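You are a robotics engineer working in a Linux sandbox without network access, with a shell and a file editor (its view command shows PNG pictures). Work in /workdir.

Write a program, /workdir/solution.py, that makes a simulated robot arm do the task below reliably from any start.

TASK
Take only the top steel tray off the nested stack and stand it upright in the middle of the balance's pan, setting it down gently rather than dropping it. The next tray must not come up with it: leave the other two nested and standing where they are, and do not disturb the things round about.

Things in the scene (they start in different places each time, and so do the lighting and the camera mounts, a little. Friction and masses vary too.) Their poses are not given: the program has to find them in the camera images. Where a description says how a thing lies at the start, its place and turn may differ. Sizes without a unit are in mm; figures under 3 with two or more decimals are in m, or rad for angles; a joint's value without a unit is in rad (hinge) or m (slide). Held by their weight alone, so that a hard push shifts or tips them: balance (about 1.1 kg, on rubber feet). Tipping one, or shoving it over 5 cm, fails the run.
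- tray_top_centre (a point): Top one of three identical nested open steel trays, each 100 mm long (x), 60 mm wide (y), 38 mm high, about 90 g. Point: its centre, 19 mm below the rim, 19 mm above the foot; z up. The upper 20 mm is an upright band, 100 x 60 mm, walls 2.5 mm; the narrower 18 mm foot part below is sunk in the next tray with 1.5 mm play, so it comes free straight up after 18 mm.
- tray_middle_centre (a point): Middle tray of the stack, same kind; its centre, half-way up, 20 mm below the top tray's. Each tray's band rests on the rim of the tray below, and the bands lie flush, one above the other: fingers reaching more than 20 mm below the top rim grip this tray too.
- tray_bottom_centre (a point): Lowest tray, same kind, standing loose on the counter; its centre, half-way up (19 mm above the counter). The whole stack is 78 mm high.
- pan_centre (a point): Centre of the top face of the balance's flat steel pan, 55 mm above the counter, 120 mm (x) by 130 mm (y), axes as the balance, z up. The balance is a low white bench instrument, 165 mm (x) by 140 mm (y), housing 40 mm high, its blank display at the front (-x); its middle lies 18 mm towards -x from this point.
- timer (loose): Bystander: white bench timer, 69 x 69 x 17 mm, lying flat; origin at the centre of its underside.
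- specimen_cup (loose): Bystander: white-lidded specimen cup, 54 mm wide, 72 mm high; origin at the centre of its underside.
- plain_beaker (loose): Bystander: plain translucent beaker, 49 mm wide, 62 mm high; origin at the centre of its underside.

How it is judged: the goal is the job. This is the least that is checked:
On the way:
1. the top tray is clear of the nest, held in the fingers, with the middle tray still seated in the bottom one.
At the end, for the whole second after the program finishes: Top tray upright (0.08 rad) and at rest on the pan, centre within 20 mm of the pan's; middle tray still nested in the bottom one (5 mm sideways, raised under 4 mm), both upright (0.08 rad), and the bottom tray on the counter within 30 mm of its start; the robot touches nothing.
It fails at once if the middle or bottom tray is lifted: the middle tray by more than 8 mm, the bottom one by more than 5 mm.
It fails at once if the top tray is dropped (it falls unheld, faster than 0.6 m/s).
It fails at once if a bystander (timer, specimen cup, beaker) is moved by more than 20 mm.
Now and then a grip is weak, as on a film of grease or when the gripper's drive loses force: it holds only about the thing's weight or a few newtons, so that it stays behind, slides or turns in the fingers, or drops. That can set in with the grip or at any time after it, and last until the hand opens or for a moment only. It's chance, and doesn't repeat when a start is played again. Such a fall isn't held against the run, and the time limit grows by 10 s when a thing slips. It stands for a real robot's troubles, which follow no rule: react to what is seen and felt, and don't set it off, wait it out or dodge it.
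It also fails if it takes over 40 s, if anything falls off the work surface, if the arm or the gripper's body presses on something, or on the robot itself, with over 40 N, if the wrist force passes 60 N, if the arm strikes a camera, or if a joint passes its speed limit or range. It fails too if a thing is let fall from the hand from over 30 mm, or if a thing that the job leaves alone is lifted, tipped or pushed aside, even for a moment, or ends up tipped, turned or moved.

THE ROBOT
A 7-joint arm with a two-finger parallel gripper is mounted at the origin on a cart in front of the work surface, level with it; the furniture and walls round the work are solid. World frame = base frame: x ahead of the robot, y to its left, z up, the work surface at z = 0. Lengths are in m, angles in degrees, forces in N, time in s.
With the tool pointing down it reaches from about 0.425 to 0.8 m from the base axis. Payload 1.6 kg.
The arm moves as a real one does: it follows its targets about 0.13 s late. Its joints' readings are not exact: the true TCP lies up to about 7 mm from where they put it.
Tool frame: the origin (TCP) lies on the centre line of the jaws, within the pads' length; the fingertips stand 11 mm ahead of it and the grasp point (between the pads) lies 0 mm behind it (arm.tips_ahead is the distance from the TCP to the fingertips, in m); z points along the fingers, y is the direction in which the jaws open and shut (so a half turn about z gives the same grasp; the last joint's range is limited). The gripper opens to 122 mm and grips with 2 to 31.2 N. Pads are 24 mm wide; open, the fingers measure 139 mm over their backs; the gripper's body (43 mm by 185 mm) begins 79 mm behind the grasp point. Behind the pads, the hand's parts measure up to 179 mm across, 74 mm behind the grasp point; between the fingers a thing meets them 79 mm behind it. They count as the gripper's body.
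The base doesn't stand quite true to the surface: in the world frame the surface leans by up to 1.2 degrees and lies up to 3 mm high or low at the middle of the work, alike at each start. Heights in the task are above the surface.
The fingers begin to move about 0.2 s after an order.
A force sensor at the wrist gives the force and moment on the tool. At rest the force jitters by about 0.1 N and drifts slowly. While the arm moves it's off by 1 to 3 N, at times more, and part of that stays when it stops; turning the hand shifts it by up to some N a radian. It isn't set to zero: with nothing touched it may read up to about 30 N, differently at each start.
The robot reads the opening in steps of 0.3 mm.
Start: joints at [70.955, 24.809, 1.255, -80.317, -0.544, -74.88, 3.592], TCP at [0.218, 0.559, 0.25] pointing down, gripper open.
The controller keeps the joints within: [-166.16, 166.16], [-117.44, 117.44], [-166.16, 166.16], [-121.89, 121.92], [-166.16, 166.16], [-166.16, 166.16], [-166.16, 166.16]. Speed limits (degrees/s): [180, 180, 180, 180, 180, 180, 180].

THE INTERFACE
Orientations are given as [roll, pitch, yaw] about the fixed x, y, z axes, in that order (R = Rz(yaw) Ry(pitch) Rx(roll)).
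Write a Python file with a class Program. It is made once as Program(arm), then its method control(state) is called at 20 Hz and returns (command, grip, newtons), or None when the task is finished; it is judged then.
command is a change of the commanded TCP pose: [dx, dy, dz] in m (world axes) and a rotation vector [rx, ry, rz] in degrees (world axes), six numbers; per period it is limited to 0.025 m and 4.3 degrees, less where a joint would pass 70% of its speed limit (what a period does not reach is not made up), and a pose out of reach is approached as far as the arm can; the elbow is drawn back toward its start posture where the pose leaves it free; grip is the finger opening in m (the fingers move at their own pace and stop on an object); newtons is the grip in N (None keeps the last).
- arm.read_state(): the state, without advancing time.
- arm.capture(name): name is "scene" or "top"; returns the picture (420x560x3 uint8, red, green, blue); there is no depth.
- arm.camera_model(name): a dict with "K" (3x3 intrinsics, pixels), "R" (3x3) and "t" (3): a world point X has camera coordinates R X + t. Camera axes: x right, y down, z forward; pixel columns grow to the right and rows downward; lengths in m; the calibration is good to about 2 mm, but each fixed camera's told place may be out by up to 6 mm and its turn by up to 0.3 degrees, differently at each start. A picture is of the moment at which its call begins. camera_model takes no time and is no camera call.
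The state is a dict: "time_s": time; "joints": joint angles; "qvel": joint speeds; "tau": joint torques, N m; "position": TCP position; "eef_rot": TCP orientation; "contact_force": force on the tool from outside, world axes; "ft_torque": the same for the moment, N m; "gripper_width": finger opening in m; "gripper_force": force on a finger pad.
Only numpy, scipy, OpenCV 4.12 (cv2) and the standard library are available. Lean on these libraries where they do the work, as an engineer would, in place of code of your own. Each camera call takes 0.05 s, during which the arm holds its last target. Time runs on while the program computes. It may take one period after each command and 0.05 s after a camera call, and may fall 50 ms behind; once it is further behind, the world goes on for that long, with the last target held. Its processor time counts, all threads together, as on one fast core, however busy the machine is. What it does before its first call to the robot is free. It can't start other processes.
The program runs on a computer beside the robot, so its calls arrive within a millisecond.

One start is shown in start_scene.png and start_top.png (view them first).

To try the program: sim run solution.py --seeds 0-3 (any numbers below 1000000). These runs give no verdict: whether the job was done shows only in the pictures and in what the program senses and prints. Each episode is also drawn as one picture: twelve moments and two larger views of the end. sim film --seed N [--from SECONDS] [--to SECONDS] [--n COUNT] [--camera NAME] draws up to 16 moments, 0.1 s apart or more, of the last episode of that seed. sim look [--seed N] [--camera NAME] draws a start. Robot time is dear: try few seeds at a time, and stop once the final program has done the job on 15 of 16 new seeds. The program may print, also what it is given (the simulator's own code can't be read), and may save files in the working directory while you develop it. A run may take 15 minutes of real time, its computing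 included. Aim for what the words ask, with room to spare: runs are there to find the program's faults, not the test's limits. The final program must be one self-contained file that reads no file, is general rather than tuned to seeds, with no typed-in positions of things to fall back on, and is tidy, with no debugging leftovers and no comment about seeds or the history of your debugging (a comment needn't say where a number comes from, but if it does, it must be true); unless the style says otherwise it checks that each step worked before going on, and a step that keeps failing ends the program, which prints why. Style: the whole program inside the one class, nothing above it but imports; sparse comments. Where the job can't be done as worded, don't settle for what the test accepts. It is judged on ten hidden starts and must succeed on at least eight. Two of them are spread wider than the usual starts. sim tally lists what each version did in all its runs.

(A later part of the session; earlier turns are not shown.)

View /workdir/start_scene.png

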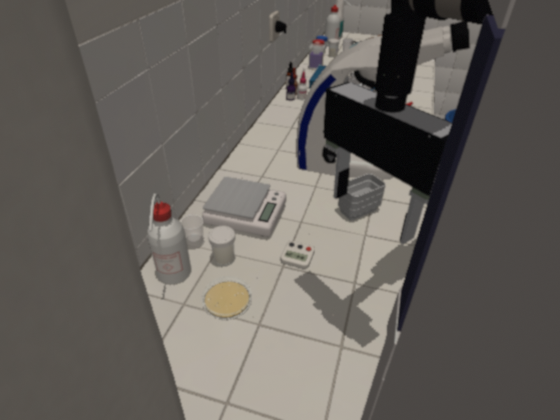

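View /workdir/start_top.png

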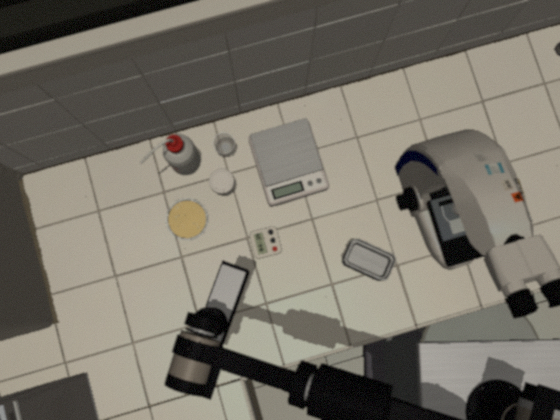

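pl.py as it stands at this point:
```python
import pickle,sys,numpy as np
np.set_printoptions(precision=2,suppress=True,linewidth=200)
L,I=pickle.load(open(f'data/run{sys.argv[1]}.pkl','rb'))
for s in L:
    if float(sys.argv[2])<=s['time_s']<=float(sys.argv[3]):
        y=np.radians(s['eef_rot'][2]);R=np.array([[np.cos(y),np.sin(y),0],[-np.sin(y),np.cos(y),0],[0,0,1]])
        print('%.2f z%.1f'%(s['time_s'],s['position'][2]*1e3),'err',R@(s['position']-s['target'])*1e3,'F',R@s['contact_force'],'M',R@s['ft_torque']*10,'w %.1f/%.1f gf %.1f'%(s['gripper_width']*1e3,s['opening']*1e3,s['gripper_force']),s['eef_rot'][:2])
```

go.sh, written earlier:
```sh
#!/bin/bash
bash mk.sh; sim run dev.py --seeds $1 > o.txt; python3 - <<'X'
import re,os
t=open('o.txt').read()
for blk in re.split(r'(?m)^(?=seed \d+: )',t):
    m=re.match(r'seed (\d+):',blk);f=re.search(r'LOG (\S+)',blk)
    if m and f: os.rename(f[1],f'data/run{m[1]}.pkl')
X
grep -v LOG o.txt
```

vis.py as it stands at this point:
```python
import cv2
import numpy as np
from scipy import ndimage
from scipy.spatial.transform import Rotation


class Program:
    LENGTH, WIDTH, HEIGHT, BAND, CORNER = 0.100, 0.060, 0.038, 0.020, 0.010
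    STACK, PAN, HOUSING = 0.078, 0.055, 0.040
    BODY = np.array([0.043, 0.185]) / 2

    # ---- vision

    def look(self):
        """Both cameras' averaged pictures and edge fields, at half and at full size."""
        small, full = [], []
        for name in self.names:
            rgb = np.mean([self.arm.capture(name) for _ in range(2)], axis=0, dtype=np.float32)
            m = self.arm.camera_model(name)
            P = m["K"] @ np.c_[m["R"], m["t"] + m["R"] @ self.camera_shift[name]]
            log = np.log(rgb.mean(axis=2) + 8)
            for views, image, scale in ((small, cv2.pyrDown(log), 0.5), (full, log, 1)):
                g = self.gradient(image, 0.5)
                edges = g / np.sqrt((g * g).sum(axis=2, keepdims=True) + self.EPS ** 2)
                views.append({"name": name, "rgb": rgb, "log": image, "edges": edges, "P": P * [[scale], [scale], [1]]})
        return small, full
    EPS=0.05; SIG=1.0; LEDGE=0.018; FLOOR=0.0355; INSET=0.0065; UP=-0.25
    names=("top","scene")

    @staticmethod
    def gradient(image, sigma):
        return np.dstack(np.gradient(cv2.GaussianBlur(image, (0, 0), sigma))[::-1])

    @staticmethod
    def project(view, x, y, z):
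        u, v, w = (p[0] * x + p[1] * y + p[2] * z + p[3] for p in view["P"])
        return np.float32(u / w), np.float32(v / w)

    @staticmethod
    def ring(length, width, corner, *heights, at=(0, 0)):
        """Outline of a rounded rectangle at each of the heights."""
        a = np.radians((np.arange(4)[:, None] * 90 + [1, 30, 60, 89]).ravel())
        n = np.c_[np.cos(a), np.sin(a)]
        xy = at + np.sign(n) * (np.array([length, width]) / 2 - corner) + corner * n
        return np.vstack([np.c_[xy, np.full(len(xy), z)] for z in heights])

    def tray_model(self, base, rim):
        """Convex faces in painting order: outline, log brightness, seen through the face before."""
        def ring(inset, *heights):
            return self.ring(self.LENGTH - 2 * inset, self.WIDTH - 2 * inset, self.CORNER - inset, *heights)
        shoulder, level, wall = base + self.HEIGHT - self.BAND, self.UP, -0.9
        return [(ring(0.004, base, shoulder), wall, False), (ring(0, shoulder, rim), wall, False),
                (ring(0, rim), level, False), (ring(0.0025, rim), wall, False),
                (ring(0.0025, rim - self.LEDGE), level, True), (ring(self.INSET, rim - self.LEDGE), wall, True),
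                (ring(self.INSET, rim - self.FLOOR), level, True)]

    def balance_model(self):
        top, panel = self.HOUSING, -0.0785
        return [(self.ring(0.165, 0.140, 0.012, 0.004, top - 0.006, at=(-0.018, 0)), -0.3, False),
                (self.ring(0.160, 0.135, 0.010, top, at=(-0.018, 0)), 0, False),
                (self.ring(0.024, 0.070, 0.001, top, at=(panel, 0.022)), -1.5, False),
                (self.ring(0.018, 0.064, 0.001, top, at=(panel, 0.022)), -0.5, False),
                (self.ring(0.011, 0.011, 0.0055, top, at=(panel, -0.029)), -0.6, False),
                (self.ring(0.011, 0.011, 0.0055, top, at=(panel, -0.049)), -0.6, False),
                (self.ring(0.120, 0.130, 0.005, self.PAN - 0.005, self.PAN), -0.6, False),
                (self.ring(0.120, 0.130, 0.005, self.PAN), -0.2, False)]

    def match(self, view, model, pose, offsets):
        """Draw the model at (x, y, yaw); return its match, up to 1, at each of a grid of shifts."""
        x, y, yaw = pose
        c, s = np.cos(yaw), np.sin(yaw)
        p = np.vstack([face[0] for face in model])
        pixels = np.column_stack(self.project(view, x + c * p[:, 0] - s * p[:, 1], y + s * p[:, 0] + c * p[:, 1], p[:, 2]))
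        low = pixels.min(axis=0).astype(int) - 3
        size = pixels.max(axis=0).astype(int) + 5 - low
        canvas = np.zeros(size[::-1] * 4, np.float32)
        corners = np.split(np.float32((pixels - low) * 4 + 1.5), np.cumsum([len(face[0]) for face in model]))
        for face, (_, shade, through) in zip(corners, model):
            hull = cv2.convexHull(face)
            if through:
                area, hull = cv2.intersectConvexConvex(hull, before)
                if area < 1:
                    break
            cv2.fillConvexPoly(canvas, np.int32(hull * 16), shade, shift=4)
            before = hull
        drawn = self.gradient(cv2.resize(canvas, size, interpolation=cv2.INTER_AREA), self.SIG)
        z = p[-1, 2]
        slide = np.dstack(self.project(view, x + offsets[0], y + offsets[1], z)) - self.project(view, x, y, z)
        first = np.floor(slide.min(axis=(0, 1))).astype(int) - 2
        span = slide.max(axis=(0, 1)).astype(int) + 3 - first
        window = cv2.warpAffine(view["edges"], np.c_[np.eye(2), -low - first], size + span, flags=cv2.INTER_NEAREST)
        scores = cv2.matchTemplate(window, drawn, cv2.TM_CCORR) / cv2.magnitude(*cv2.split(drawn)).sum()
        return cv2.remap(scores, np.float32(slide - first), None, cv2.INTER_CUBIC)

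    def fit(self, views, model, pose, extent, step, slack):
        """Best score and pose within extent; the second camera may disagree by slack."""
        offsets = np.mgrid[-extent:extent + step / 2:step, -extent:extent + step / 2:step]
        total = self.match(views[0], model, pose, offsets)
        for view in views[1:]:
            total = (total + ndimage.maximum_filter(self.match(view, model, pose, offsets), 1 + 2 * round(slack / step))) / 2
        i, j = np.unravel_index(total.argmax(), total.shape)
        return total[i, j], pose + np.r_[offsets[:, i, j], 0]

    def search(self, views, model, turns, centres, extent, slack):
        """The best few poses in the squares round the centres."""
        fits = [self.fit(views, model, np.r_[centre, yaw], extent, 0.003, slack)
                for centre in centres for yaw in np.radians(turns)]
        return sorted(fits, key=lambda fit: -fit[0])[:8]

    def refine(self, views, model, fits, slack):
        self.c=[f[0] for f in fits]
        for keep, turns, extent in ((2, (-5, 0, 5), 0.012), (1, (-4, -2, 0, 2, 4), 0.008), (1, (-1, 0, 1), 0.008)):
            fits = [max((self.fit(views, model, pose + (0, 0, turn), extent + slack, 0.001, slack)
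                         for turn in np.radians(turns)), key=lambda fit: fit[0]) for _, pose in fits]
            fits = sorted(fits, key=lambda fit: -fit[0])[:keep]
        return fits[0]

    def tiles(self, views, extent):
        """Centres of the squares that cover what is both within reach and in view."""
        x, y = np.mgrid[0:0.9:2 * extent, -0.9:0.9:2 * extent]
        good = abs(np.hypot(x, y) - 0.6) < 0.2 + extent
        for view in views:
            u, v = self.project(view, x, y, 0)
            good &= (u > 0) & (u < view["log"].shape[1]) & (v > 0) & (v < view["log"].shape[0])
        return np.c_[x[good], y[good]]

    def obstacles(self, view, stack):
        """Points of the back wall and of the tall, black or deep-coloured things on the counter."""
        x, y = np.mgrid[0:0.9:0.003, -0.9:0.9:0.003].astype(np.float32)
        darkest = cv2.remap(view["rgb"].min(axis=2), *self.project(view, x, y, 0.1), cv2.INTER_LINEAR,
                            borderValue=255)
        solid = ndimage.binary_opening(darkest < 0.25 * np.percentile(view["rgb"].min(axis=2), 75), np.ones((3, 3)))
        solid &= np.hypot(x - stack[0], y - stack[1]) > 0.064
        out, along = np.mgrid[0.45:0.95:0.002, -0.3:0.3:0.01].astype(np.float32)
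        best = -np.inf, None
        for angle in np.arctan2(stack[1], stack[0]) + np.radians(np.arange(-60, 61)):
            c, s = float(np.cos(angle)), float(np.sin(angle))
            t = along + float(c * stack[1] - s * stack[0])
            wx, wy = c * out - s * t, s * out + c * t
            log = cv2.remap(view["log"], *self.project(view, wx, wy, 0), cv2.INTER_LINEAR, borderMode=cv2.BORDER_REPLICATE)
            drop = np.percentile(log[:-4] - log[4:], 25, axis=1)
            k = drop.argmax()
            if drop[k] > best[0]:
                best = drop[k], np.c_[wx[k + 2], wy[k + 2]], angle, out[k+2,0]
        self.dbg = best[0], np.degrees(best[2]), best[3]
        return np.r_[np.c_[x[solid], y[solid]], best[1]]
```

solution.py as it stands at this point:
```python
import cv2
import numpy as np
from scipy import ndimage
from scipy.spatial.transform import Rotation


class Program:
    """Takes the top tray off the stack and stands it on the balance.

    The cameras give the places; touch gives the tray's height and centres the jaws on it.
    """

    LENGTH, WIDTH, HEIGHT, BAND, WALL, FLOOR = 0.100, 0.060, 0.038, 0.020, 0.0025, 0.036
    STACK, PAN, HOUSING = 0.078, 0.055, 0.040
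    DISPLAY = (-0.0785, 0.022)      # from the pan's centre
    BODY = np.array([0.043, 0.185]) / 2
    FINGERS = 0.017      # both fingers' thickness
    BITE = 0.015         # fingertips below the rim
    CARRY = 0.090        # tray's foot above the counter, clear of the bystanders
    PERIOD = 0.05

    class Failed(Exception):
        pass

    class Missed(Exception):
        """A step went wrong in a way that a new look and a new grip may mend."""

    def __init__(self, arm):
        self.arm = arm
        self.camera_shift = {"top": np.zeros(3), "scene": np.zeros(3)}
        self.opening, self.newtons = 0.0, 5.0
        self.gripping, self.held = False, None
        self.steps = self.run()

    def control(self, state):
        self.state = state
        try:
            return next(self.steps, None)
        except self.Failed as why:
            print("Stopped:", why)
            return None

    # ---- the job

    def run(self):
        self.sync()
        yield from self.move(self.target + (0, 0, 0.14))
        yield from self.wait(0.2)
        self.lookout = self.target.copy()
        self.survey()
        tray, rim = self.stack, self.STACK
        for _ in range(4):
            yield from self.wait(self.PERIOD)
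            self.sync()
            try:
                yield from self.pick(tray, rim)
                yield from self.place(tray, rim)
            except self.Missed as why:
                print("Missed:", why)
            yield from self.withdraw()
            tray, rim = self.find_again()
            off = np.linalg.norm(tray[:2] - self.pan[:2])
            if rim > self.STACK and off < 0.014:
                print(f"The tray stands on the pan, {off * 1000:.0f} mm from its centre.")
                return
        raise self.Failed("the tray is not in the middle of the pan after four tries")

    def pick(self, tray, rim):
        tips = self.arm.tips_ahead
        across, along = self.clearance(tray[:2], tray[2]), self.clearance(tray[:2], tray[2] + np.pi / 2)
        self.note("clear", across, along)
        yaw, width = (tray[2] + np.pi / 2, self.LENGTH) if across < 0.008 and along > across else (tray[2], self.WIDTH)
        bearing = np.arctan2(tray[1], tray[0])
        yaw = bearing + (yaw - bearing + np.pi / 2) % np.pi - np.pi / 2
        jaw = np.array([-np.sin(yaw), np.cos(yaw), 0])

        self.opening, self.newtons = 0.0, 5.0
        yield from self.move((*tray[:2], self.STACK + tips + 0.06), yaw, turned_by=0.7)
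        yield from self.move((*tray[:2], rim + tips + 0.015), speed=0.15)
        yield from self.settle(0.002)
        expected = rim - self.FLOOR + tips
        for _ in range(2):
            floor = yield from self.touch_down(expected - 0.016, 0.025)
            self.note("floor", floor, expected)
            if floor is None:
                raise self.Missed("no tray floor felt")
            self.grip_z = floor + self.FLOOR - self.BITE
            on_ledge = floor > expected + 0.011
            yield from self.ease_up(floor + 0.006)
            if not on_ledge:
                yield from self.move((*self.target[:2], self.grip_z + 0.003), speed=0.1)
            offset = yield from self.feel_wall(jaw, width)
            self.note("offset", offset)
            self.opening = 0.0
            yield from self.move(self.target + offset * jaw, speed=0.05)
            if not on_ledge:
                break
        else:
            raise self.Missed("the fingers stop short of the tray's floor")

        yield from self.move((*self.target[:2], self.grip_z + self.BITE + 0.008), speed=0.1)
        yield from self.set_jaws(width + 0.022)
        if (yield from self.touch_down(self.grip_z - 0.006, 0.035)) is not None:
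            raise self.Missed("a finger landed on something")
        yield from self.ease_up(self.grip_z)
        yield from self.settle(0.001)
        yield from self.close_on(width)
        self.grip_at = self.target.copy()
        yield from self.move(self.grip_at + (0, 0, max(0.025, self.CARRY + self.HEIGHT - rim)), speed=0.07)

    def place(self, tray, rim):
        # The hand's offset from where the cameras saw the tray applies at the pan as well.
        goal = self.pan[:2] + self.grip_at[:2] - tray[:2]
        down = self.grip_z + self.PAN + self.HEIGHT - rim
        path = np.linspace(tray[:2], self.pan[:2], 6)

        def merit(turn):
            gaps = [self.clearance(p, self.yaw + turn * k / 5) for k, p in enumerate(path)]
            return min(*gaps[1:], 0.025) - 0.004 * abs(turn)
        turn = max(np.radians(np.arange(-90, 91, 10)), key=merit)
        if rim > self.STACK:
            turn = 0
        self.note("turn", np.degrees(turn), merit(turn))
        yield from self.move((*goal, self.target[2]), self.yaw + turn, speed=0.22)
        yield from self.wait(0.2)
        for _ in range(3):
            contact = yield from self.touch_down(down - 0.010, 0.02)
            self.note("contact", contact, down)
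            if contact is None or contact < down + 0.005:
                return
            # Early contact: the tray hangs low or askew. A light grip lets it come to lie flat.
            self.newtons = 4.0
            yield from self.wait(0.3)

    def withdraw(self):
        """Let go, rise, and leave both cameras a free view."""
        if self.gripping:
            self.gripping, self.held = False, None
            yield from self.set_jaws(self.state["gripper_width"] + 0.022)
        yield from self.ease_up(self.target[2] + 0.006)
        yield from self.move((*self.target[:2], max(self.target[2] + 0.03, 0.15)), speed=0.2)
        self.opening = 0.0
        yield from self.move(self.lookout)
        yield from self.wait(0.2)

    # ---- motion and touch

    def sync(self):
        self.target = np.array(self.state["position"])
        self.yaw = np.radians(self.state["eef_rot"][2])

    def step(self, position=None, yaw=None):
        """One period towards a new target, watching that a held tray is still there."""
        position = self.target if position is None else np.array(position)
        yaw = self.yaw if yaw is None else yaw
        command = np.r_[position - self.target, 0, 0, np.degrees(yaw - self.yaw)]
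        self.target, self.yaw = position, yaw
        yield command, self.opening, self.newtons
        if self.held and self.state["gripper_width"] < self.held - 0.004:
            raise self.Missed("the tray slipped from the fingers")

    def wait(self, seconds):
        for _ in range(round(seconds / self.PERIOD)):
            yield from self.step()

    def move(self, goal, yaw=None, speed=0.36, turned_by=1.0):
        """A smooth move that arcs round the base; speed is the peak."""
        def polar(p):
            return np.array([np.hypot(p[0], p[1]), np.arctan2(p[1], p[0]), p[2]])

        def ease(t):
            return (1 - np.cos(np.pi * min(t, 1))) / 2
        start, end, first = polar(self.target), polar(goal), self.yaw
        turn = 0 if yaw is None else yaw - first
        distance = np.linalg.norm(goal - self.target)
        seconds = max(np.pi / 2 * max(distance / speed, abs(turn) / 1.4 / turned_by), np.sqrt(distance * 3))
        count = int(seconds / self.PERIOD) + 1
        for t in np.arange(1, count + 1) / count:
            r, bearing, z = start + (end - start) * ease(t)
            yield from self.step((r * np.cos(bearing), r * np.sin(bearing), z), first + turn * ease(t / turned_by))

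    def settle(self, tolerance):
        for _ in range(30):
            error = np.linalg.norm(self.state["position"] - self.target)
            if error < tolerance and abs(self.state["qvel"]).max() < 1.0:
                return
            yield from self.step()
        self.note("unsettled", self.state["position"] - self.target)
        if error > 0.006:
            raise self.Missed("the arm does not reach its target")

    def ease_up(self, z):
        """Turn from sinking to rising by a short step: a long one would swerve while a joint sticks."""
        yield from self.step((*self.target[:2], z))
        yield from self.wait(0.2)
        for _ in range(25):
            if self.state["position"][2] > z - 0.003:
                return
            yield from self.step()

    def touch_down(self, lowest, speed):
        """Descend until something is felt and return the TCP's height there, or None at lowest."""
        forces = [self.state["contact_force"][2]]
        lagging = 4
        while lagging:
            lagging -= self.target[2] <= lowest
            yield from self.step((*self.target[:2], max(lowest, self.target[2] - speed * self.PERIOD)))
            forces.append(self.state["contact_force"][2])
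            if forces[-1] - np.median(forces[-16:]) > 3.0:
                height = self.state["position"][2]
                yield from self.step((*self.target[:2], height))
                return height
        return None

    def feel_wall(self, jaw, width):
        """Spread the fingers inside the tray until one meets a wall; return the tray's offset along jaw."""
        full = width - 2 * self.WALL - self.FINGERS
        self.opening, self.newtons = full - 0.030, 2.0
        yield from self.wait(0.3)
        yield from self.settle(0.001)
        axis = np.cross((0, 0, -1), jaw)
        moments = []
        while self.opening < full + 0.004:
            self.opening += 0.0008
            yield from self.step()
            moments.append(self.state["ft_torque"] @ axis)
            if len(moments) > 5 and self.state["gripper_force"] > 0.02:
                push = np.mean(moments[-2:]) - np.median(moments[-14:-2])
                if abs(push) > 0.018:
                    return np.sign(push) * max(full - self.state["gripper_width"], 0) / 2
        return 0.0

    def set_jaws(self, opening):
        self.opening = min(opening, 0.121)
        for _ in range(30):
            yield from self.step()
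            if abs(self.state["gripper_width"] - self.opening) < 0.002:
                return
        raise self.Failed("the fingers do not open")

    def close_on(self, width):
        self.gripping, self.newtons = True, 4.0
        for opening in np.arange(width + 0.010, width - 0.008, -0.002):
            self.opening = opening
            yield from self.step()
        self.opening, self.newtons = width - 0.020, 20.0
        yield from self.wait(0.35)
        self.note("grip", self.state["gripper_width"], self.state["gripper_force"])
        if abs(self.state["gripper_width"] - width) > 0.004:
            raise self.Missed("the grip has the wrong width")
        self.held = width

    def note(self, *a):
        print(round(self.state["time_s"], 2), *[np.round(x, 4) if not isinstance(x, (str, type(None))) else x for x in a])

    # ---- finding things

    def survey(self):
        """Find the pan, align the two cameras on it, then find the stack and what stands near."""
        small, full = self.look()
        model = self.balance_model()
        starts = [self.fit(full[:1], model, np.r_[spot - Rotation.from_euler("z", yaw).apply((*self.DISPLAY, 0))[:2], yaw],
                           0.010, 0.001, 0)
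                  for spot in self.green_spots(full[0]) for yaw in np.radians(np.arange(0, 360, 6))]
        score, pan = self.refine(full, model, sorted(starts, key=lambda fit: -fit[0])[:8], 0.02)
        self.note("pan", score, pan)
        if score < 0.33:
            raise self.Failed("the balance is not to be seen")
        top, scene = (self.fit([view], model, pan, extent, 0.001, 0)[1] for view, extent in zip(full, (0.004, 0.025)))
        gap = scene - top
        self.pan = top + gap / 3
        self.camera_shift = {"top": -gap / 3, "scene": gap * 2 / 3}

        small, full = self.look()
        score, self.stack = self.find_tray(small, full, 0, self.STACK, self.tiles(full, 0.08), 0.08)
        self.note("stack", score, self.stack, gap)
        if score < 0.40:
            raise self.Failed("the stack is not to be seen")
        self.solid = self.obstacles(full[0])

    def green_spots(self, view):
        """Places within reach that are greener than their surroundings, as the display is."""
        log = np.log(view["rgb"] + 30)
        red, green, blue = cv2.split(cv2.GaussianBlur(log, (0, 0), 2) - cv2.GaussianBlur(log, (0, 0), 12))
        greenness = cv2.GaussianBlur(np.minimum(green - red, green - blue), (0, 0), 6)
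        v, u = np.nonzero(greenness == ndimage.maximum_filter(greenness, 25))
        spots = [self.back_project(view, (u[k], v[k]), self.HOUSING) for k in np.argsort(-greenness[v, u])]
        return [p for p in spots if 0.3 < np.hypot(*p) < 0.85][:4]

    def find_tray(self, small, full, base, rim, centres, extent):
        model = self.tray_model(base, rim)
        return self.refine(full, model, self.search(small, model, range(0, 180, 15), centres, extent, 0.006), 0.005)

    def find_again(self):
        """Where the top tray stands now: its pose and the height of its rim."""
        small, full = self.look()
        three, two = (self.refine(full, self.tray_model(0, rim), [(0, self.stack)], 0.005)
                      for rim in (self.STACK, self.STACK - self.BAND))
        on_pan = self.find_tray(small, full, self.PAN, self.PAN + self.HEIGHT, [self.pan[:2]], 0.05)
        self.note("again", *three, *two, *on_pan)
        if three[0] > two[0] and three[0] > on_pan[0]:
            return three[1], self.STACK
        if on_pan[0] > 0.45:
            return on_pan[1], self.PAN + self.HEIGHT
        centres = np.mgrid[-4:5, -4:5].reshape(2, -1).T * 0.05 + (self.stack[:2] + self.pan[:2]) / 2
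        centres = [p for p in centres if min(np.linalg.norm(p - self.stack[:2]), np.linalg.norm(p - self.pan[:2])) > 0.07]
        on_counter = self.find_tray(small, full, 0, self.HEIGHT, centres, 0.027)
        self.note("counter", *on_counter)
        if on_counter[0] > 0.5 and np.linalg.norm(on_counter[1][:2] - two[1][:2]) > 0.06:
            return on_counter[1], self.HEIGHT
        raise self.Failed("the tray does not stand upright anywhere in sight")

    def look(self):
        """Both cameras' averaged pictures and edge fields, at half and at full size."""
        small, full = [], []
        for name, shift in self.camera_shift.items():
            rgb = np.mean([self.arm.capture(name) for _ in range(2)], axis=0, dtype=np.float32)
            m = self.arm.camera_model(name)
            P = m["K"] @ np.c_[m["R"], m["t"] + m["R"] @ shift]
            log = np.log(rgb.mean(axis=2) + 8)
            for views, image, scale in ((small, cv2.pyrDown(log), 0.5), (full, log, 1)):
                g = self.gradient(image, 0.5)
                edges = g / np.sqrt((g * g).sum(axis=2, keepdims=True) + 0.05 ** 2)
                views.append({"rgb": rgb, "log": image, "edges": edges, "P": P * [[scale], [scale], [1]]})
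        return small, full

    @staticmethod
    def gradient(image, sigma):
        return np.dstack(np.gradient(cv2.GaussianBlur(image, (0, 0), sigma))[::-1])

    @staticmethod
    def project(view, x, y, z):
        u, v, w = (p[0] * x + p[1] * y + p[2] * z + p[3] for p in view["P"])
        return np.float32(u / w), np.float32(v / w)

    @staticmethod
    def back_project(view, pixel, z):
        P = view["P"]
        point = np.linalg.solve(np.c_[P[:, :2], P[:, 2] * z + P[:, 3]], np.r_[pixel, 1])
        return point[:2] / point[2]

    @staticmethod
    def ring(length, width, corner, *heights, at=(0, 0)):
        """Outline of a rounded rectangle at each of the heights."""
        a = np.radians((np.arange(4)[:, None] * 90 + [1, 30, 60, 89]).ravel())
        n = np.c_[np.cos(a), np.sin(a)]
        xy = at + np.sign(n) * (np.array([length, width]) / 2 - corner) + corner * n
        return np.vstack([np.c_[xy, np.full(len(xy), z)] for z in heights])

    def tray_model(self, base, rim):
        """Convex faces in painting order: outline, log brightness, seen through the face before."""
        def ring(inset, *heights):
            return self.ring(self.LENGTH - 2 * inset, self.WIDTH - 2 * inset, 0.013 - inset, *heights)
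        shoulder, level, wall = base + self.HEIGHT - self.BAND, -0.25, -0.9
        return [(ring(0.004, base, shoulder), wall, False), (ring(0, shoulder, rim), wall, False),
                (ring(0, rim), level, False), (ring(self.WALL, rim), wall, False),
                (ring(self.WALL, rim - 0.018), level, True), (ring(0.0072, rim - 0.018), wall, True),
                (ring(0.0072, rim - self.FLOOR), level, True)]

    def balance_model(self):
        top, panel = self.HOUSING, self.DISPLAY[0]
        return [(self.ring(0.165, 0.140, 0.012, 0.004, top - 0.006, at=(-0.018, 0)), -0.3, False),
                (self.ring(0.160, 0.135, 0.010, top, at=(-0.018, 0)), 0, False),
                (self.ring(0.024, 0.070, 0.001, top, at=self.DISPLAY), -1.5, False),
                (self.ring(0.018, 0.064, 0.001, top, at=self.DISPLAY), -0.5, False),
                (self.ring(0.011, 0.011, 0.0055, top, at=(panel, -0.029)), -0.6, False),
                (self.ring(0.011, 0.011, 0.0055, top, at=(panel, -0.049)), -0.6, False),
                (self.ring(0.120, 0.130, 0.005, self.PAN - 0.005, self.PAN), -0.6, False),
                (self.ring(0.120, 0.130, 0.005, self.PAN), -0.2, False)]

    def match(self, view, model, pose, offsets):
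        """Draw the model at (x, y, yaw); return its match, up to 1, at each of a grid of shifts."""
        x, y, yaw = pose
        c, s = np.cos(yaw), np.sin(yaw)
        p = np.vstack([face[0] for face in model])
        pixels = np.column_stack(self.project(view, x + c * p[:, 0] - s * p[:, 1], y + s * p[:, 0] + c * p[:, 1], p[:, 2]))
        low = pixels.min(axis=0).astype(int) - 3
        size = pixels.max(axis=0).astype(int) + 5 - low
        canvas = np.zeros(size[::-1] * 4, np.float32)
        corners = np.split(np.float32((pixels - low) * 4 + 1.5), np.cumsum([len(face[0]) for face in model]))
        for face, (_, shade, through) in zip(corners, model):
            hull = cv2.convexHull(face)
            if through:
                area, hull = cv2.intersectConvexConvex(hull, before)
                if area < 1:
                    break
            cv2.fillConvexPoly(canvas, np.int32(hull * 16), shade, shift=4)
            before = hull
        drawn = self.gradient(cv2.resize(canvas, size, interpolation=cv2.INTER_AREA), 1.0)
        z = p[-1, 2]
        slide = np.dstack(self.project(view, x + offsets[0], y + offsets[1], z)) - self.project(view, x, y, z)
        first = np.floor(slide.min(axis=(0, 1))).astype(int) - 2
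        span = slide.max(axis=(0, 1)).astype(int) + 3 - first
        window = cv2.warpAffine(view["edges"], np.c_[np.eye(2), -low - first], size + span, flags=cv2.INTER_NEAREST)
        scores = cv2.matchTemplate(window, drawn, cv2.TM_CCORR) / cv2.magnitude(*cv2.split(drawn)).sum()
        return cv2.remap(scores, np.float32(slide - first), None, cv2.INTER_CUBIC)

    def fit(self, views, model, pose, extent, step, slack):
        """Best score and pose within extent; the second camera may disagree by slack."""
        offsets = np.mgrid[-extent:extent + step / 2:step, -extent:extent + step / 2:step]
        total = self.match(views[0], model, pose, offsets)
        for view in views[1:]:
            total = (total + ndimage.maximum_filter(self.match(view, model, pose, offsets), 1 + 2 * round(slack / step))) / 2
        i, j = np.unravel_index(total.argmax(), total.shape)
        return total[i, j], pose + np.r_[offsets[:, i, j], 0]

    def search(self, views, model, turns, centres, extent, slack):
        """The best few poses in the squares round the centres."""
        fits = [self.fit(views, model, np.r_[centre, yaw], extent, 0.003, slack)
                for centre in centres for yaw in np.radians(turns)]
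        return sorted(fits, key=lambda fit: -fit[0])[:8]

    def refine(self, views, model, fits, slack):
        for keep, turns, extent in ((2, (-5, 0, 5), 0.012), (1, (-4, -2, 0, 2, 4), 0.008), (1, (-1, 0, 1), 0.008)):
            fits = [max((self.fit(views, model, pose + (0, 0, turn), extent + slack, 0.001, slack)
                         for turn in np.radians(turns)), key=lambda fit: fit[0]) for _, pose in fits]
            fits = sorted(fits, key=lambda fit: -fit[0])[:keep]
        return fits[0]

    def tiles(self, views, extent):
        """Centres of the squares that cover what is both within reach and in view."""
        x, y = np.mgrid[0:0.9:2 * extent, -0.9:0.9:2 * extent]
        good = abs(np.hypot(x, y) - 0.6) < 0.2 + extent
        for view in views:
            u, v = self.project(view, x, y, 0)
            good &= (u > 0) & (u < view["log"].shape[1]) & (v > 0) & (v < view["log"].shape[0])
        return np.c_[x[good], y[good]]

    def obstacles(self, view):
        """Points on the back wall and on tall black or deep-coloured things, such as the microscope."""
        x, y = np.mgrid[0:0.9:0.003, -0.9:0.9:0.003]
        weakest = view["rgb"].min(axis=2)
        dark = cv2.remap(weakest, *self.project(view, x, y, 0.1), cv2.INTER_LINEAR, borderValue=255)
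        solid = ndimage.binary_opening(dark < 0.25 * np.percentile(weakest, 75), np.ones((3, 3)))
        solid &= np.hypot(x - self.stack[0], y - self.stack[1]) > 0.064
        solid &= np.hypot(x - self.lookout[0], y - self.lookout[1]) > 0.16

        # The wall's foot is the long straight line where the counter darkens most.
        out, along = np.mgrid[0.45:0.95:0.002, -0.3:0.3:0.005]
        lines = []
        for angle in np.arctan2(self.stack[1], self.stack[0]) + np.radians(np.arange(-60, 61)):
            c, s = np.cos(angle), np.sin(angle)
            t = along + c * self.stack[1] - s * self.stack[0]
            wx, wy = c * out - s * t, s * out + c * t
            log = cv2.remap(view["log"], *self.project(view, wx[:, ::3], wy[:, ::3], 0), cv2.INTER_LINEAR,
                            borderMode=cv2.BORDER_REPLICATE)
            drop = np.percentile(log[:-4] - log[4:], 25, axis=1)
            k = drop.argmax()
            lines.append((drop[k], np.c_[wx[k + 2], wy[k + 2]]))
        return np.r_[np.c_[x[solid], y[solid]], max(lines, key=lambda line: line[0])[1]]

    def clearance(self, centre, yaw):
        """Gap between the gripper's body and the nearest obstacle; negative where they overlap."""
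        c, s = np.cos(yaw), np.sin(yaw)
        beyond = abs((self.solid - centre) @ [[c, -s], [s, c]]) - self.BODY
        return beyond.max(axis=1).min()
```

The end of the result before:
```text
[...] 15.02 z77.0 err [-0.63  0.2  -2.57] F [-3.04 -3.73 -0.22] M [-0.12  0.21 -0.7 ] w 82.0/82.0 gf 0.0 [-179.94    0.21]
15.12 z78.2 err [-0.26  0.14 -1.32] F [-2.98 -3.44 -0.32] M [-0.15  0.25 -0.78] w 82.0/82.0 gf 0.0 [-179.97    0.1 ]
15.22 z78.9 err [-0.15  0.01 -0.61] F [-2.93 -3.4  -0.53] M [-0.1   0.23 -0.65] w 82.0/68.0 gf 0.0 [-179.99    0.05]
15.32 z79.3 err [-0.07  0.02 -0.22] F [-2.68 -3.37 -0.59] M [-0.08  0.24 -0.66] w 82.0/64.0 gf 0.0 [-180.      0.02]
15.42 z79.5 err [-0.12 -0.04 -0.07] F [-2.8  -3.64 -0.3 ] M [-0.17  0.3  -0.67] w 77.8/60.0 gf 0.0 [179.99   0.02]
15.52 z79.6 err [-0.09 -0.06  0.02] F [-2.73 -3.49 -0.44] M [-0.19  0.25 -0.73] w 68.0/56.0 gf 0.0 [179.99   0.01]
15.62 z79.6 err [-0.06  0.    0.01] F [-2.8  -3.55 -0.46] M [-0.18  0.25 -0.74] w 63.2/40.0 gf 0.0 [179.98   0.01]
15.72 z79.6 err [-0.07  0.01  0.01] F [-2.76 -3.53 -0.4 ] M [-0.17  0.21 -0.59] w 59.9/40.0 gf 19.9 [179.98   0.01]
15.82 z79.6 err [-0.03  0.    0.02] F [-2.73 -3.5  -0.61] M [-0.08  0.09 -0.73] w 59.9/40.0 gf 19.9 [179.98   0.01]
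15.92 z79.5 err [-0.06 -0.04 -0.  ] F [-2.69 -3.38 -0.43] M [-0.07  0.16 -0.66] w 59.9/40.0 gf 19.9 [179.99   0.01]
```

```bash
cd /workdir; cat > ed.py <<'E'
s=open('solution.py').read()
def sub(a,b,new):
    global s
    i=s.index(a);j=s.index(b,i);s=s[:i]+new+s[j:]
def rep(a,b):
    global s
    assert a in s,a
    s=s.replace(a,b)
def save(): open('solution.py','w').write(s)
E
python3 - <<'E'
exec(open('ed.py').read())
sub("        self.opening, self.newtons = 0.0, 5.0\n        yield from self.move((*tray","        yield from self.set_jaws(width + 0.022)",'''        inside = width - 2 * self.WALL - self.FINGERS
        self.opening, self.newtons = 0.0, 2.0
        yield from self.move((*tray[:2], self.STACK + tips + 0.05), yaw, turned_by=0.75)
        self.opening = inside - 0.034
        yield from self.move((*tray[:2], rim + tips + 0.012), speed=0.15)
        for depth in (0.009, 0.016):
            if (yield from self.touch_down(rim + tips - depth, 0.035)) is not None:
                raise self.Missed("the fingers do not enter the tray")
            offset = yield from self.feel_wall(jaw, inside)
            self.note("offset", offset)
            if offset is not None:
                break
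        else:
            raise self.Missed("no tray wall felt")
        self.opening = 0.0
        yield from self.move(self.target + offset * jaw, speed=0.05)
        yield from self.wait(0.15)

        expected = rim + tips - self.FLOOR
        floor = yield from self.touch_down(expected - 0.016, 0.025)
        self.note("floor", floor, expected)
        if floor is None:
            raise self.Missed("no tray floor felt")
        on_ledge = floor > expected + 0.013
        self.grip_z = floor + (self.LEDGE if on_ledge else self.FLOOR) - self.BITE
        yield from self.move((*self.target[:2], self.grip_z + self.BITE + 0.009), speed=0.1)
''')
rep("LENGTH, WIDTH, HEIGHT, BAND, WALL, FLOOR = 0.100, 0.060, 0.038, 0.020, 0.0025, 0.036","LENGTH, WIDTH, HEIGHT, BAND, WALL = 0.100, 0.060, 0.038, 0.020, 0.0025\n    LEDGE, FLOOR = 0.018, 0.036      # inside a tray, below its rim")
rep("rim - 0.018","rim - self.LEDGE")
sub("    def feel_wall(","    def set_jaws",'''    def feel_wall(self, jaw, inside):
        """Spread the fingers in the tray until they meet a wall: its centre's offset along jaw, or None."""
        self.opening = inside - 0.034
        yield from self.settle(0.002)
        axis = np.cross((0, 0, -1), jaw)
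        moments = []
        while self.opening < inside + 0.007:
            self.opening += 0.0009
            yield from self.step()
            moments.append(self.state["ft_torque"] @ axis)
            if self.state["gripper_force"] > 0.8 and self.state["gripper_width"] > inside - 0.003:
                return 0.0
            if len(moments) > 4 and self.state["gripper_force"] > 0.02:
                push = np.mean(moments[-2:]) - np.median(moments[-14:-2])
                if abs(push) > 0.018:
                    return np.sign(push) * max(inside - self.state["gripper_width"], 0) / 2
        self.opening = inside - 0.034
        yield from self.wait(0.4)
        return None

''')
sub("    def settle(","    def ease_up",'''    def settle(self, tolerance):
        for _ in range(25):
            error = np.linalg.norm(self.state["position"] - self.target)
            if error < tolerance:
                return
            yield from self.step()
        self.note("unsettled", self.state["position"] - self.target)
        if error > 0.005:
            raise self.Missed("the arm does not reach its target")

''')
rep("min(*gaps[1:], 0.025) - 0.004 * abs(turn)","min(*gaps[1:], 0.020) - 0.008 * abs(turn)")
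rep('''        yield from self.ease_up(self.target[2] + 0.006)
        yield from self.move((*self.target[:2], max(self.target[2] + 0.03, 0.15)), speed=0.2)
''','''        yield from self.move(self.target + (0, 0, 0.02), speed=0.05)
        yield from self.move((*self.target[:2], max(self.target[2], 0.15)), speed=0.2)
''')
save()
E
bash go.sh 1,5,6,7,123,144; python3 pl.py 1 4.5 13 | awk 'NR%2' | cut -c1-120
```

```text
seed 1: ran (22.17 s, 0.82 s of it while the program computed)
  peaks (forces smoothed over 0.04 s; joint_speed as a share of its limit): {'wrist_N': 7.5, 'joint_speed': 0.24}
  printed:
    0.85 pan 0.6605 [0.4529 0.3566 6.2308]
    0.85 stack 0.7625 [0.648  0.27   0.6632] [0.004 0.003 0.   ]
    1.98 clear 0.0245 -0.0049
    6.23 offset -0.0145
    7.98 floor 0.0586 0.053
    12.18 grip 0.0599 19.9512
    13.33 turn 0.0 0.02
    17.18 contact 0.0925 0.0946
    20.53 again 0.5344 [0.64   0.272  0.6807] 0.7674 [0.647  0.269  0.6807] 0.6509 [0.4493 0.3546 0.6458]
    The tray stands on the pan, 6 mm from its centre.
seed 5: ran (22.38 s, 1.33 s of it while the program computed)
  peaks (forces smoothed over 0.04 s; joint_speed as a share of its limit): {'wrist_N': 8.46, 'joint_speed': 0.24}
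  printed:
    0.85 pan 0.6962 [0.3443 0.3864 5.9341]
    0.85 stack 0.8847 [0.542 0.355 0.925] [0.006 0.002 0.   ]
    2.48 clear 0.0698 0.0426
    7.22 offset -0.0051
    8.72 floor 0.0574 0.053
    12.88 grip 0.0599 19.9274
    14.03 turn 0.0 0.02
    17.73 contact 0.091 0.0934
    20.73 again 0.6193 [0.538 0.358 0.925] 0.8838 [0.541  0.355  0.9076] 0.815 [0.3453 0.3871 0.9076]
    The tray stands on the pan, 0 mm from its centre.
seed 6: ran (23.17 s, 1.07 s of it while the program computed)
  peaks (forces smoothed over 0.04 s; joint_speed as a share of its limit): {'wrist_N': 11.92, 'joint_speed': 0.31}
  printed:
    0.85 pan 0.6758 [0.5373 0.4591 6.161 ]
    0.85 stack 0.7932 [0.347  0.299  2.7925] [0.004 0.003 0.   ]
    2.25 clear 0.0656 0.0456
    7.75 offset -0.0015
    9.25 floor 0.0539 0.053
    13.25 grip 0.0599 19.9336
    14.4 turn 0.0 0.02
    18.15 contact 0.0945 0.0899
    21.55 again 0.504 [0.345 0.301 2.81 ] 0.7815 [0.347  0.299  2.7925] 0.8098 [0.5366 0.4621 2.7925]
    The tray stands on the pan, 3 mm from its centre.
seed 7: ran (49.92 s, 1.62 s of it while the program computed)
  peaks (forces smoothed over 0.04 s; joint_speed as a share of its limit): {'wrist_N': 6.2, 'joint_speed': 0.31}
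  printed:
    0.85 pan 0.6733 [0.2829 0.3389 0.2793]
    0.85 stack 0.8949 [0.596  0.327  1.7628] [-0.011  0.014  0.   ]
    2.49 clear 0.031 0.0504
    7.89 offset -0.0015
    9.19 floor 0.058 0.053
    13.39 grip 0.0599 4.4717
    Missed: the tray slipped from the fingers
    17.74 again 0.8776 [0.592  0.326  1.7802] 0.6442 [0.596  0.324  1.7628] 0.2924 [0.3062 0.3756 1.8151]
    18.15 clear 0.0355 0.0484
    22.8 unsettled [-0.0051  0.0023 -0.001 ]
    Missed: the arm does not reach its target
    26.25 again 0.8771 [0.592  0.326  1.7802] 0.6433 [0.596  0.324  1.7628] 0.2933 [0.3062 0.3756 1.8151]
    26.62 clear 0.0355 0.0484
    31.27 unsettled [-0.0041  0.0016 -0.0012]
    32.87 offset -0.0046
    34.22 floor 0.0581 0.053
    38.72 unsettled [-0.004   0.0014 -0.0004]
    39.52 grip 0.0599 19.9553
    40.67 turn 0.0 0.02
    45.27 contact 0.0893 0.0941
    48.27 again 0.626 [0.585  0.328  1.8326] 0.8865 [0.59   0.325  1.8151] 0.7809 [0.2792 0.3406 1.7977]
    The tray stands on the pan, 3 mm from its centre.
seed 123: ran (24.17 s, 2.08 s of it while the program computed)
  peaks (forces smoothed over 0.04 s; joint_speed as a share of its limit): {'wrist_N': 8.36, 'joint_speed': 0.25}
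  printed:
    0.85 pan 0.5888 [0.3221 0.3382 6.0912]
    0.85 stack 0.5482 [ 0.553   0.285  -0.1222] [-0.009 -0.001  0.   ]
    2.29 clear -0.0121 0.0511
    7.59 offset -0.0019
    8.99 floor 0.0571 0.053
    13.29 grip 0.0998 19.9828
    14.44 turn 0.0 0.02
    18.49 contact 0.0901 0.0931
    21.59 again 0.3456 [ 0.547   0.285  -0.1047] 0.5309 [ 0.551   0.284  -0.0873] 0.4411 [ 0.3151  0.3349 -0.0873]
    21.59 counter 0.3651 [0.3601 0.1059 0.5061]
    Stopped: the tray does not stand upright anywhere in sight
seed 144: ran (23.27 s, 1.07 s of it while the program computed)
  peaks (forces smoothed over 0.04 s; joint_speed as a share of its limit): {'wrist_N': 9.48, 'joint_speed': 0.24}
  printed:
    0.85 pan 0.6906 [0.3288 0.3466 0.2618]
    0.85 stack 0.7862 [0.65   0.274  0.3316] [0.009 0.017 0.   ]
    2.25 clear 0.05 -0.0112
    6.85 offset -0.0114
    8.45 floor 0.0586 0.053
    12.65 grip 0.0599 19.9262
    13.8 turn 0.0 0.02
    18.55 contact 0.0904 0.0946
    21.65 again 0.5723 [0.643  0.276  0.3491] 0.7923 [0.649  0.273  0.3316] 0.7179 [0.3248 0.3483 0.2967]
    The tray stands on the pan, 8 mm from its centre.
seed 1 drawn, picture: /workdir/pics/film_33_1.png
seed 5 drawn, picture: /workdir/pics/film_33_5.png
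seed 6 drawn, picture: /workdir/pics/film_33_6.png
seed 7 drawn, picture: /workdir/pics/film_33_7.png
seed 123 drawn, picture: /workdir/pics/film_33_123.png
seed 144 drawn, picture: /workdir/pics/film_33_144.png
6 run
4.53 z140.1 err [-0.79  1.49  2.56] F [-2.46 -3.78 -0.32] M [-0.4   0.27 -0.69] w 0.6/4.0 gf 0.0 [179.98   0.05]
4.63 z138.9 err [-0.18 -0.06 11.62] F [-2.48 -3.82 -0.18] M [-0.18  0.31 -0.62] w 0.6/4.0 gf 0.0 [179.98  -0.02]
4.73 z135.3 err [ 1.85  0.34 22.56] F [-2.32 -3.55  1.1 ] M [-0.1   0.11 -0.65] w 0.6/4.0 gf 0.0 [179.94  -0.31]
4.83 z122.8 err [ 1.42  1.17 20.32] F [-2.6  -3.32 -0.03] M [-0.12  0.23 -0.72] w 3.6/4.0 gf 0.0 [180.    -0.17]
4.93 z109.1 err [0.4  1.36 9.81] F [-3.03 -3.34 -0.78] M [-0.18  0.21 -0.7 ] w 3.9/4.0 gf 0.0 [-179.96    0.03]
5.03 z101.7 err [0.   1.04 5.91] F [-3.03 -3.44 -0.29] M [-0.09  0.21 -0.68] w 3.9/4.0 gf 0.0 [-179.96    0.09]
5.13 z98.3 err [0.36 0.39 6.05] F [-2.4  -3.54 -0.  ] M [-0.18  0.23 -0.71] w 3.9/4.0 gf 0.0 [179.99  -0.02]
5.23 z94.8 err [0.29 0.12 6.07] F [-2.23 -3.09 -0.4 ] M [-0.16  0.15 -0.68] w 3.9/4.0 gf 0.0 [179.99  -0.03]
5.33 z91.3 err [0.19 0.03 6.06] F [-3.01 -3.31 -0.23] M [-0.13  0.13 -0.67] w 3.9/4.0 gf 0.0 [179.99  -0.03]
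5.43 z87.8 err [ 0.13 -0.03  6.01] F [-2.71 -3.6  -0.59] M [-0.13  0.23 -0.75] w 3.9/4.0 gf 0.0 [179.99  -0.02]
5.53 z84.2 err [ 0.07 -0.08  4.19] F [-2.56 -3.57  0.  ] M [-0.12  0.22 -0.62] w 3.9/4.0 gf 0.0 [180.    -0.01]
5.63 z80.9 err [-0.13  0.03  0.94] F [-2.46 -3.25 -0.44] M [-0.19  0.21 -0.64] w 3.9/4.0 gf 0.0 [-179.99    0.03]
5.73 z80.1 err [-0.05  0.01  0.09] F [-2.74 -3.24 -0.25] M [-0.23  0.27 -0.67] w 3.9/4.9 gf 0.0 [-180.      0.01]
5.83 z79.8 err [ 0.02 -0.04 -0.21] F [-2.78 -3.48 -0.22] M [-0.14  0.23 -0.65] w 3.9/6.7 gf 0.0 [-180.      0.01]
5.93 z79.5 err [-0.01 -0.04 -0.47] F [-2.8  -3.43 -0.27] M [-0.19  0.18 -0.54] w 3.9/8.5 gf 0.0 [-179.99    0.03]
6.03 z79.2 err [-0.11 -0.01 -0.76] F [-2.97 -3.49 -0.09] M [-0.09  0.26 -0.73] w 5.5/10.3 gf 0.0 [-179.99    0.06]
6.13 z79.0 err [-0.15  0.03 -1.02] F [-2.65 -3.4  -0.24] M [-0.2   0.26 -0.67] w 7.1/12.1 gf 0.0 [-179.98    0.08]
6.23 z78.8 err [-0.17  0.16 -1.2 ] F [-2.74 -3.46 -0.05] M [-0.59  0.24 -0.68] w 9.1/0.0 gf 0.1 [179.99   0.09]
6.33 z78.7 err [-0.25  2.44 -1.35] F [-2.83 -3.39 -0.15] M [-0.55  0.2  -0.64] w 10.7/0.0 gf 0.1 [180.    0.1]
6.43 z78.5 err [-0.26  6.09 -1.47] F [-2.4  -3.26 -0.04] M [-0.24  0.17 -0.64] w 12.6/0.0 gf 0.0 [-179.97    0.09]
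6.53 z78.3 err [-0.99  8.88 -1.68] F [-2.65 -3.27 -0.33] M [-0.04  0.29 -0.62] w 3.2/0.0 gf 0.0 [-179.94    0.18]
6.63 z78.6 err [-1.58  9.23 -1.36] F [-2.87 -3.44 -0.45] M [-0.15  0.4  -0.73] w 0.6/0.0 gf 0.0 [-179.92    0.25]
6.73 z80.5 err [-0.34  5.86  0.52] F [-3.19 -3.78  0.23] M [-0.21  0.06 -0.65] w 0.6/0.0 gf 0.0 [-179.99    0.03]
6.83 z81.0 err [-0.24  2.06  1.01] F [-2.64 -3.09 -1.02] M [-0.19  0.18 -0.68] w 0.6/0.0 gf 0.0 [179.99  -0.04]
6.93 z80.6 err [-0.89 -1.23  3.13] F [-3.05 -2.99 -0.32] M [-0.19  0.27 -0.65] w 0.6/0.0 gf 0.0 [179.99  -0.02]
7.03 z79.5 err [-1.62 -4.21  4.55] F [-2.87 -4.01 -0.25] M [-0.63  0.44 -0.72] w 0.6/0.0 gf 0.0 [179.94   0.04]
7.13 z77.7 err [-0.07 -3.03  5.16] F [-2.71 -2.77  0.16] M [-0.14  0.28 -0.61] w 0.6/0.0 gf 0.0 [179.98  -0.1 ]
7.23 z75.8 err [ 1.69 -1.2   5.78] F [-3.01 -3.57 -0.66] M [ 0.03  0.25 -0.64] w 0.6/0.0 gf 0.0 [179.97  -0.23]
7.33 z73.4 err [2.32 0.01 5.93] F [-3.07 -3.4   0.07] M [-0.07  0.32 -0.65] w 0.6/0.0 gf 0.0 [179.96  -0.26]
7.43 z70.1 err [1.64 0.83 5.13] F [-2.76 -3.41 -0.11] M [-0.06  0.32 -0.58] w 0.6/0.0 gf 0.0 [179.98  -0.15]
7.53 z67.2 err [1.18 1.13 4.72] F [-2.97 -3.46 -0.32] M [-0.17  0.23 -0.64] w 0.6/0.0 gf 0.0 [179.98  -0.08]
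7.63 z64.4 err [0.89 1.36 4.44] F [-2.91 -3.32 -0.3 ] M [-0.11  0.19 -0.59] w 0.6/0.0 gf 0.0 [180.    -0.05]
7.73 z61.8 err [0.54 0.9  4.31] F [-2.97 -3.52  0.25] M [-0.19  0.23 -0.6 ] w 0.6/0.0 gf 0.0 [179.99  -0.02]
7.83 z59.2 err [0.29 0.42 4.25] F [-2.88 -3.03  0.18] M [-0.09  0.22 -0.68] w 0.6/0.0 gf 0.0 [179.99  -0.01]
7.93 z58.6 err [0.37 0.29 0.  ] F [-2.84 -3.19  3.97] M [ 0.38  0.42 -0.74] w 0.6/0.0 gf 1.8 [179.97   0.  ]
8.03 z58.6 err [ 0.37  0.31 -2.  ] F [-2.99 -3.52  5.32] M [-0.38  0.28 -0.7 ] w 0.6/0.0 gf 2.7 [179.91   0.04]
8.13 z58.6 err [ 0.38  0.35 -7.48] F [-2.83 -3.27  5.79] M [ 0.06  0.07 -0.65] w 0.6/0.0 gf 3.0 [179.94   0.04]
8.23 z58.6 err [  0.3    0.37 -15.56] F [-1.1  -3.75  4.08] M [-1.05 -2.71 -0.67] w 0.6/0.0 gf 2.2 [179.95   0.1 ]
8.33 z59.1 err [ -3.53   1.68 -24.4 ] F [-3.2  -3.29 -0.56] M [-0.15  0.29 -0.74] w 0.6/0.0 gf 0.0 [-179.78    0.84]
8.43 z66.1 err [ -6.17   2.51 -26.29] F [-2.84 -3.27 -0.81] M [-0.07  0.45 -0.63] w 0.6/0.0 gf 0.0 [-179.63    1.36]
8.53 z79.8 err [ -1.8    0.8  -19.57] F [-3.17 -3.   -0.33] M [-0.18  0.25 -0.7 ] w 0.6/0.0 gf 0.0 [-179.88    0.5 ]
8.63 z91.6 err [ -0.43   0.24 -11.6 ] F [-2.82 -3.05 -0.04] M [-0.08  0.43 -0.74] w 0.6/0.0 gf 0.0 [-179.96    0.17]
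8.73 z99.1 err [ 0.09 -0.01 -4.51] F [-2.6  -3.77 -0.4 ] M [-0.18  0.19 -0.73] w 0.6/82.0 gf 0.0 [180.     0.01]
8.83 z102.6 err [ 0.14 -0.06 -1.05] F [-2.76 -3.6  -0.06] M [-0.21  0.16 -0.77] w 0.6/82.0 gf 0.0 [179.99  -0.04]
8.93 z103.1 err [-0.11  0.07 -0.55] F [-2.9  -3.3  -0.44] M [-0.15  0.32 -0.67] w 0.6/82.0 gf 0.0 [-179.99    0.01]
9.03 z103.1 err [-0.22  0.08 -0.55] F [-2.78 -3.52 -0.41] M [-0.15  0.33 -0.71] w 12.6/82.0 gf 0.0 [-179.99    0.04]
9.13 z103.2 err [-0.19  0.07 -0.46] F [-2.8  -3.36 -0.36] M [-0.15  0.29 -0.66] w 31.4/82.0 gf 0.0 [-179.98    0.03]
9.23 z103.3 err [-0.17  0.04 -0.34] F [-2.71 -3.4  -0.27] M [-0.21  0.29 -0.6 ] w 50.9/82.0 gf 0.0 [-179.99    0.03]
9.33 z103.5 err [-0.08 -0.01 -0.15] F [-2.75 -3.38 -0.3 ] M [-0.08  0.25 -0.69] w 70.3/82.0 gf 0.0 [-180.      0.01]
9.43 z103.5 err [-0.07  0.01  1.64] F [-2.69 -3.37 -0.35] M [-0.17  0.25 -0.68] w 80.7/82.0 gf 0.0 [-180.      0.01]
9.53 z103.5 err [ 0.01 -0.04  5.14] F [-2.9  -3.35 -0.34] M [-0.12  0.43 -0.62] w 82.0/82.0 gf 0.0 [180.   0.]
9.63 z103.6 err [ 1.44 -0.42  8.66] F [-2.91 -3.38 -0.29] M [-0.15  0.28 -0.62] w 82.0/82.0 gf 0.0 [179.93  -0.27]
9.73 z103.4 err [ 3.24 -0.88 11.98] F [-2.23 -3.64 -0.06] M [-0.28 -0.09 -0.62] w 82.0/82.0 gf 0.0 [179.83  -0.64]
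9.83 z101.4 err [ 2.79 -0.78 13.47] F [-2.83 -3.54  0.05] M [-0.14  0.4  -0.72] w 82.0/82.0 gf 0.0 [179.82  -0.69]
9.93 z96.9 err [ 2.16 -0.57 12.52] F [-2.49 -3.52 -0.34] M [-0.18  0.15 -0.64] w 82.0/82.0 gf 0.0 [179.84  -0.59]
10.03 z91.0 err [ 1.18 -0.3  10.06] F [-2.69 -3.7  -0.35] M [-0.13  0.23 -0.65] w 82.0/82.0 gf 0.0 [179.91  -0.36]
10.13 z85.6 err [ 0.68 -0.13  8.22] F [-2.54 -3.73 -0.06] M [-0.13  0.2  -0.74] w 82.0/82.0 gf 0.0 [179.95  -0.2 ]
10.23 z80.9 err [ 0.37 -0.1   7.01] F [-2.72 -3.62  0.36] M [-0.16  0.29 -0.65] w 82.0/82.0 gf 0.0 [179.98  -0.1 ]
10.33 z76.7 err [ 0.22 -0.01  3.08] F [-2.64 -3.92 -0.33] M [-0.07  0.23 -0.76] w 82.0/82.0 gf 0.0 [179.99  -0.05]
10.43 z74.1 err [-0.1   0.05  0.41] F [-2.74 -3.45 -0.12] M [-0.2  0.2 -0.6] w 82.0/82.0 gf 0.0 [-179.99    0.02]
10.53 z73.8 err [ 0.11 -0.04 -5.87] F [-2.6  -3.53 -0.24] M [-0.17  0.17 -0.68] w 82.0/82.0 gf 0.0 [180.    -0.01]
10.63 z73.8 err [-0.38  0.05 -5.84] F [-2.31 -3.71 -0.45] M [-0.25  0.03 -0.73] w 82.0/82.0 gf 0.0 [-179.98    0.09]
10.73 z73.7 err [-2.35  0.65 -5.98] F [-2.83 -3.48 -0.4 ] M [-0.23  0.24 -0.71] w 82.0/82.0 gf 0.0 [-179.87    0.48]
10.83 z73.8 err [-2.46  0.65 -5.88] F [-2.54 -3.35 -0.18] M [-0.17  0.07 -0.69] w 82.0/82.0 gf 0.0 [-179.87    0.51]
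10.93 z73.8 err [-2.5   0.71 -5.81] F [-2.56 -3.5  -0.22] M [-0.13  0.16 -0.77] w 82.0/82.0 gf 0.0 [-179.85    0.54]
11.03 z74.6 err [-1.65  0.49 -5.08] F [-2.66 -3.51 -0.05] M [-0.25  0.12 -0.67] w 82.0/82.0 gf 0.0 [-179.88    0.44]
11.13 z75.5 err [-1.31  0.35 -4.17] F [-2.64 -3.38 -0.48] M [-0.17  0.3  -0.66] w 82.0/82.0 gf 0.0 [-179.9     0.36]
11.23 z77.1 err [-0.65  0.18 -2.51] F [-2.68 -3.38 -0.16] M [-0.2   0.16 -0.7 ] w 82.0/82.0 gf 0.0 [-179.95    0.2 ]
11.33 z78.4 err [-0.3   0.01 -1.29] F [-2.61 -3.26 -0.31] M [-0.16  0.21 -0.69] w 82.0/82.0 gf 0.0 [-179.98    0.1 ]
11.43 z79.0 err [-0.14  0.04 -0.61] F [-2.92 -3.49 -0.46] M [-0.28  0.15 -0.67] w 82.0/68.0 gf 0.0 [-179.99    0.05]
11.53 z79.4 err [-0.07 -0.   -0.24] F [-2.72 -3.72 -0.35] M [-0.15  0.27 -0.59] w 82.0/64.0 gf 0.0 [-180.      0.02]
11.63 z79.6 err [-0.06 -0.01 -0.06] F [-2.75 -3.51 -0.3 ] M [-0.22  0.19 -0.69] w 77.8/60.0 gf 0.0 [-180.      0.01]
11.73 z79.7 err [-0.04 -0.06  0.01] F [-2.73 -3.58 -0.45] M [-0.03  0.21 -0.69] w 68.0/56.0 gf 0.0 [180.     0.01]
11.83 z79.6 err [0.02 0.13 0.  ] F [-2.73 -3.32 -0.19] M [ 0.19  0.17 -0.76] w 63.2/40.0 gf 0.1 [-179.98   -0.  ]
11.93 z79.7 err [0.14 0.44 0.03] F [-2.72 -3.65 -0.25] M [-0.11  0.17 -0.78] w 59.9/40.0 gf 20.0 [-179.99    0.  ]
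12.03 z79.7 err [0.14 0.48 0.03] F [-2.64 -3.58 -0.4 ] M [ 0.14  0.05 -0.7 ] w 59.9/40.0 gf 20.0 [-179.99    0.  ]
12.13 z79.7 err [0.15 0.45 0.03] F [-2.75 -3.42 -0.42] M [ 0.12  0.1  -0.63] w 59.9/40.0 gf 20.0 [-179.99   -0.  ]
12.23 z79.7 err [ 0.16  0.39 -0.91] F [-2.79 -3.32 -0.27] M [ 0.29  0.22 -0.73] w 59.9/40.0 gf 20.0 [-179.99   -0.  ]
12.33 z79.7 err [ 0.11  0.36 -3.59] F [-2.56 -3.76 -1.14] M [-0.01 -0.29 -0.69] w 59.9/40.0 gf 19.9 [-179.99    0.  ]
12.43 z80.7 err [-0.34  0.33 -6.92] F [-2.65 -3.7  -1.33] M [-0.07 -0.42 -0.67] w 59.9/40.0 gf 19.9 [-179.96    0.08]
12.53 z84.1 err [-0.63 -0.04 -9.08] F [-2.99 -3.45 -0.98] M [-0.14  0.17 -0.66] w 59.9/40.0 gf 19.9 [-179.98    0.11]
12.63 z89.1 err [ -0.42  -0.27 -10.42] F [-2.76 -3.45 -0.81] M [-0.24  0.1  -0.7 ] w 59.9/40.0 gf 19.9 [180.     0.07]
12.73 z95.3 err [ -0.19  -0.24 -11.04] F [-3.13 -3.68 -0.68] M [-0.06  0.19 -0.66] w 59.9/40.0 gf 19.9 [180.     0.02]
12.83 z102.0 err [ -0.04  -0.13 -11.04] F [-2.53 -3.58 -1.09] M [-0.15  0.18 -0.78] w 59.9/40.0 gf 19.9 [180.  -0.]
12.93 z108.8 err [  0.03  -0.07 -10.28] F [-2.12 -3.69 -0.72] M [-0.21  0.18 -0.75] w 59.9/40.0 gf 19.9 [179.99  -0.02]
```

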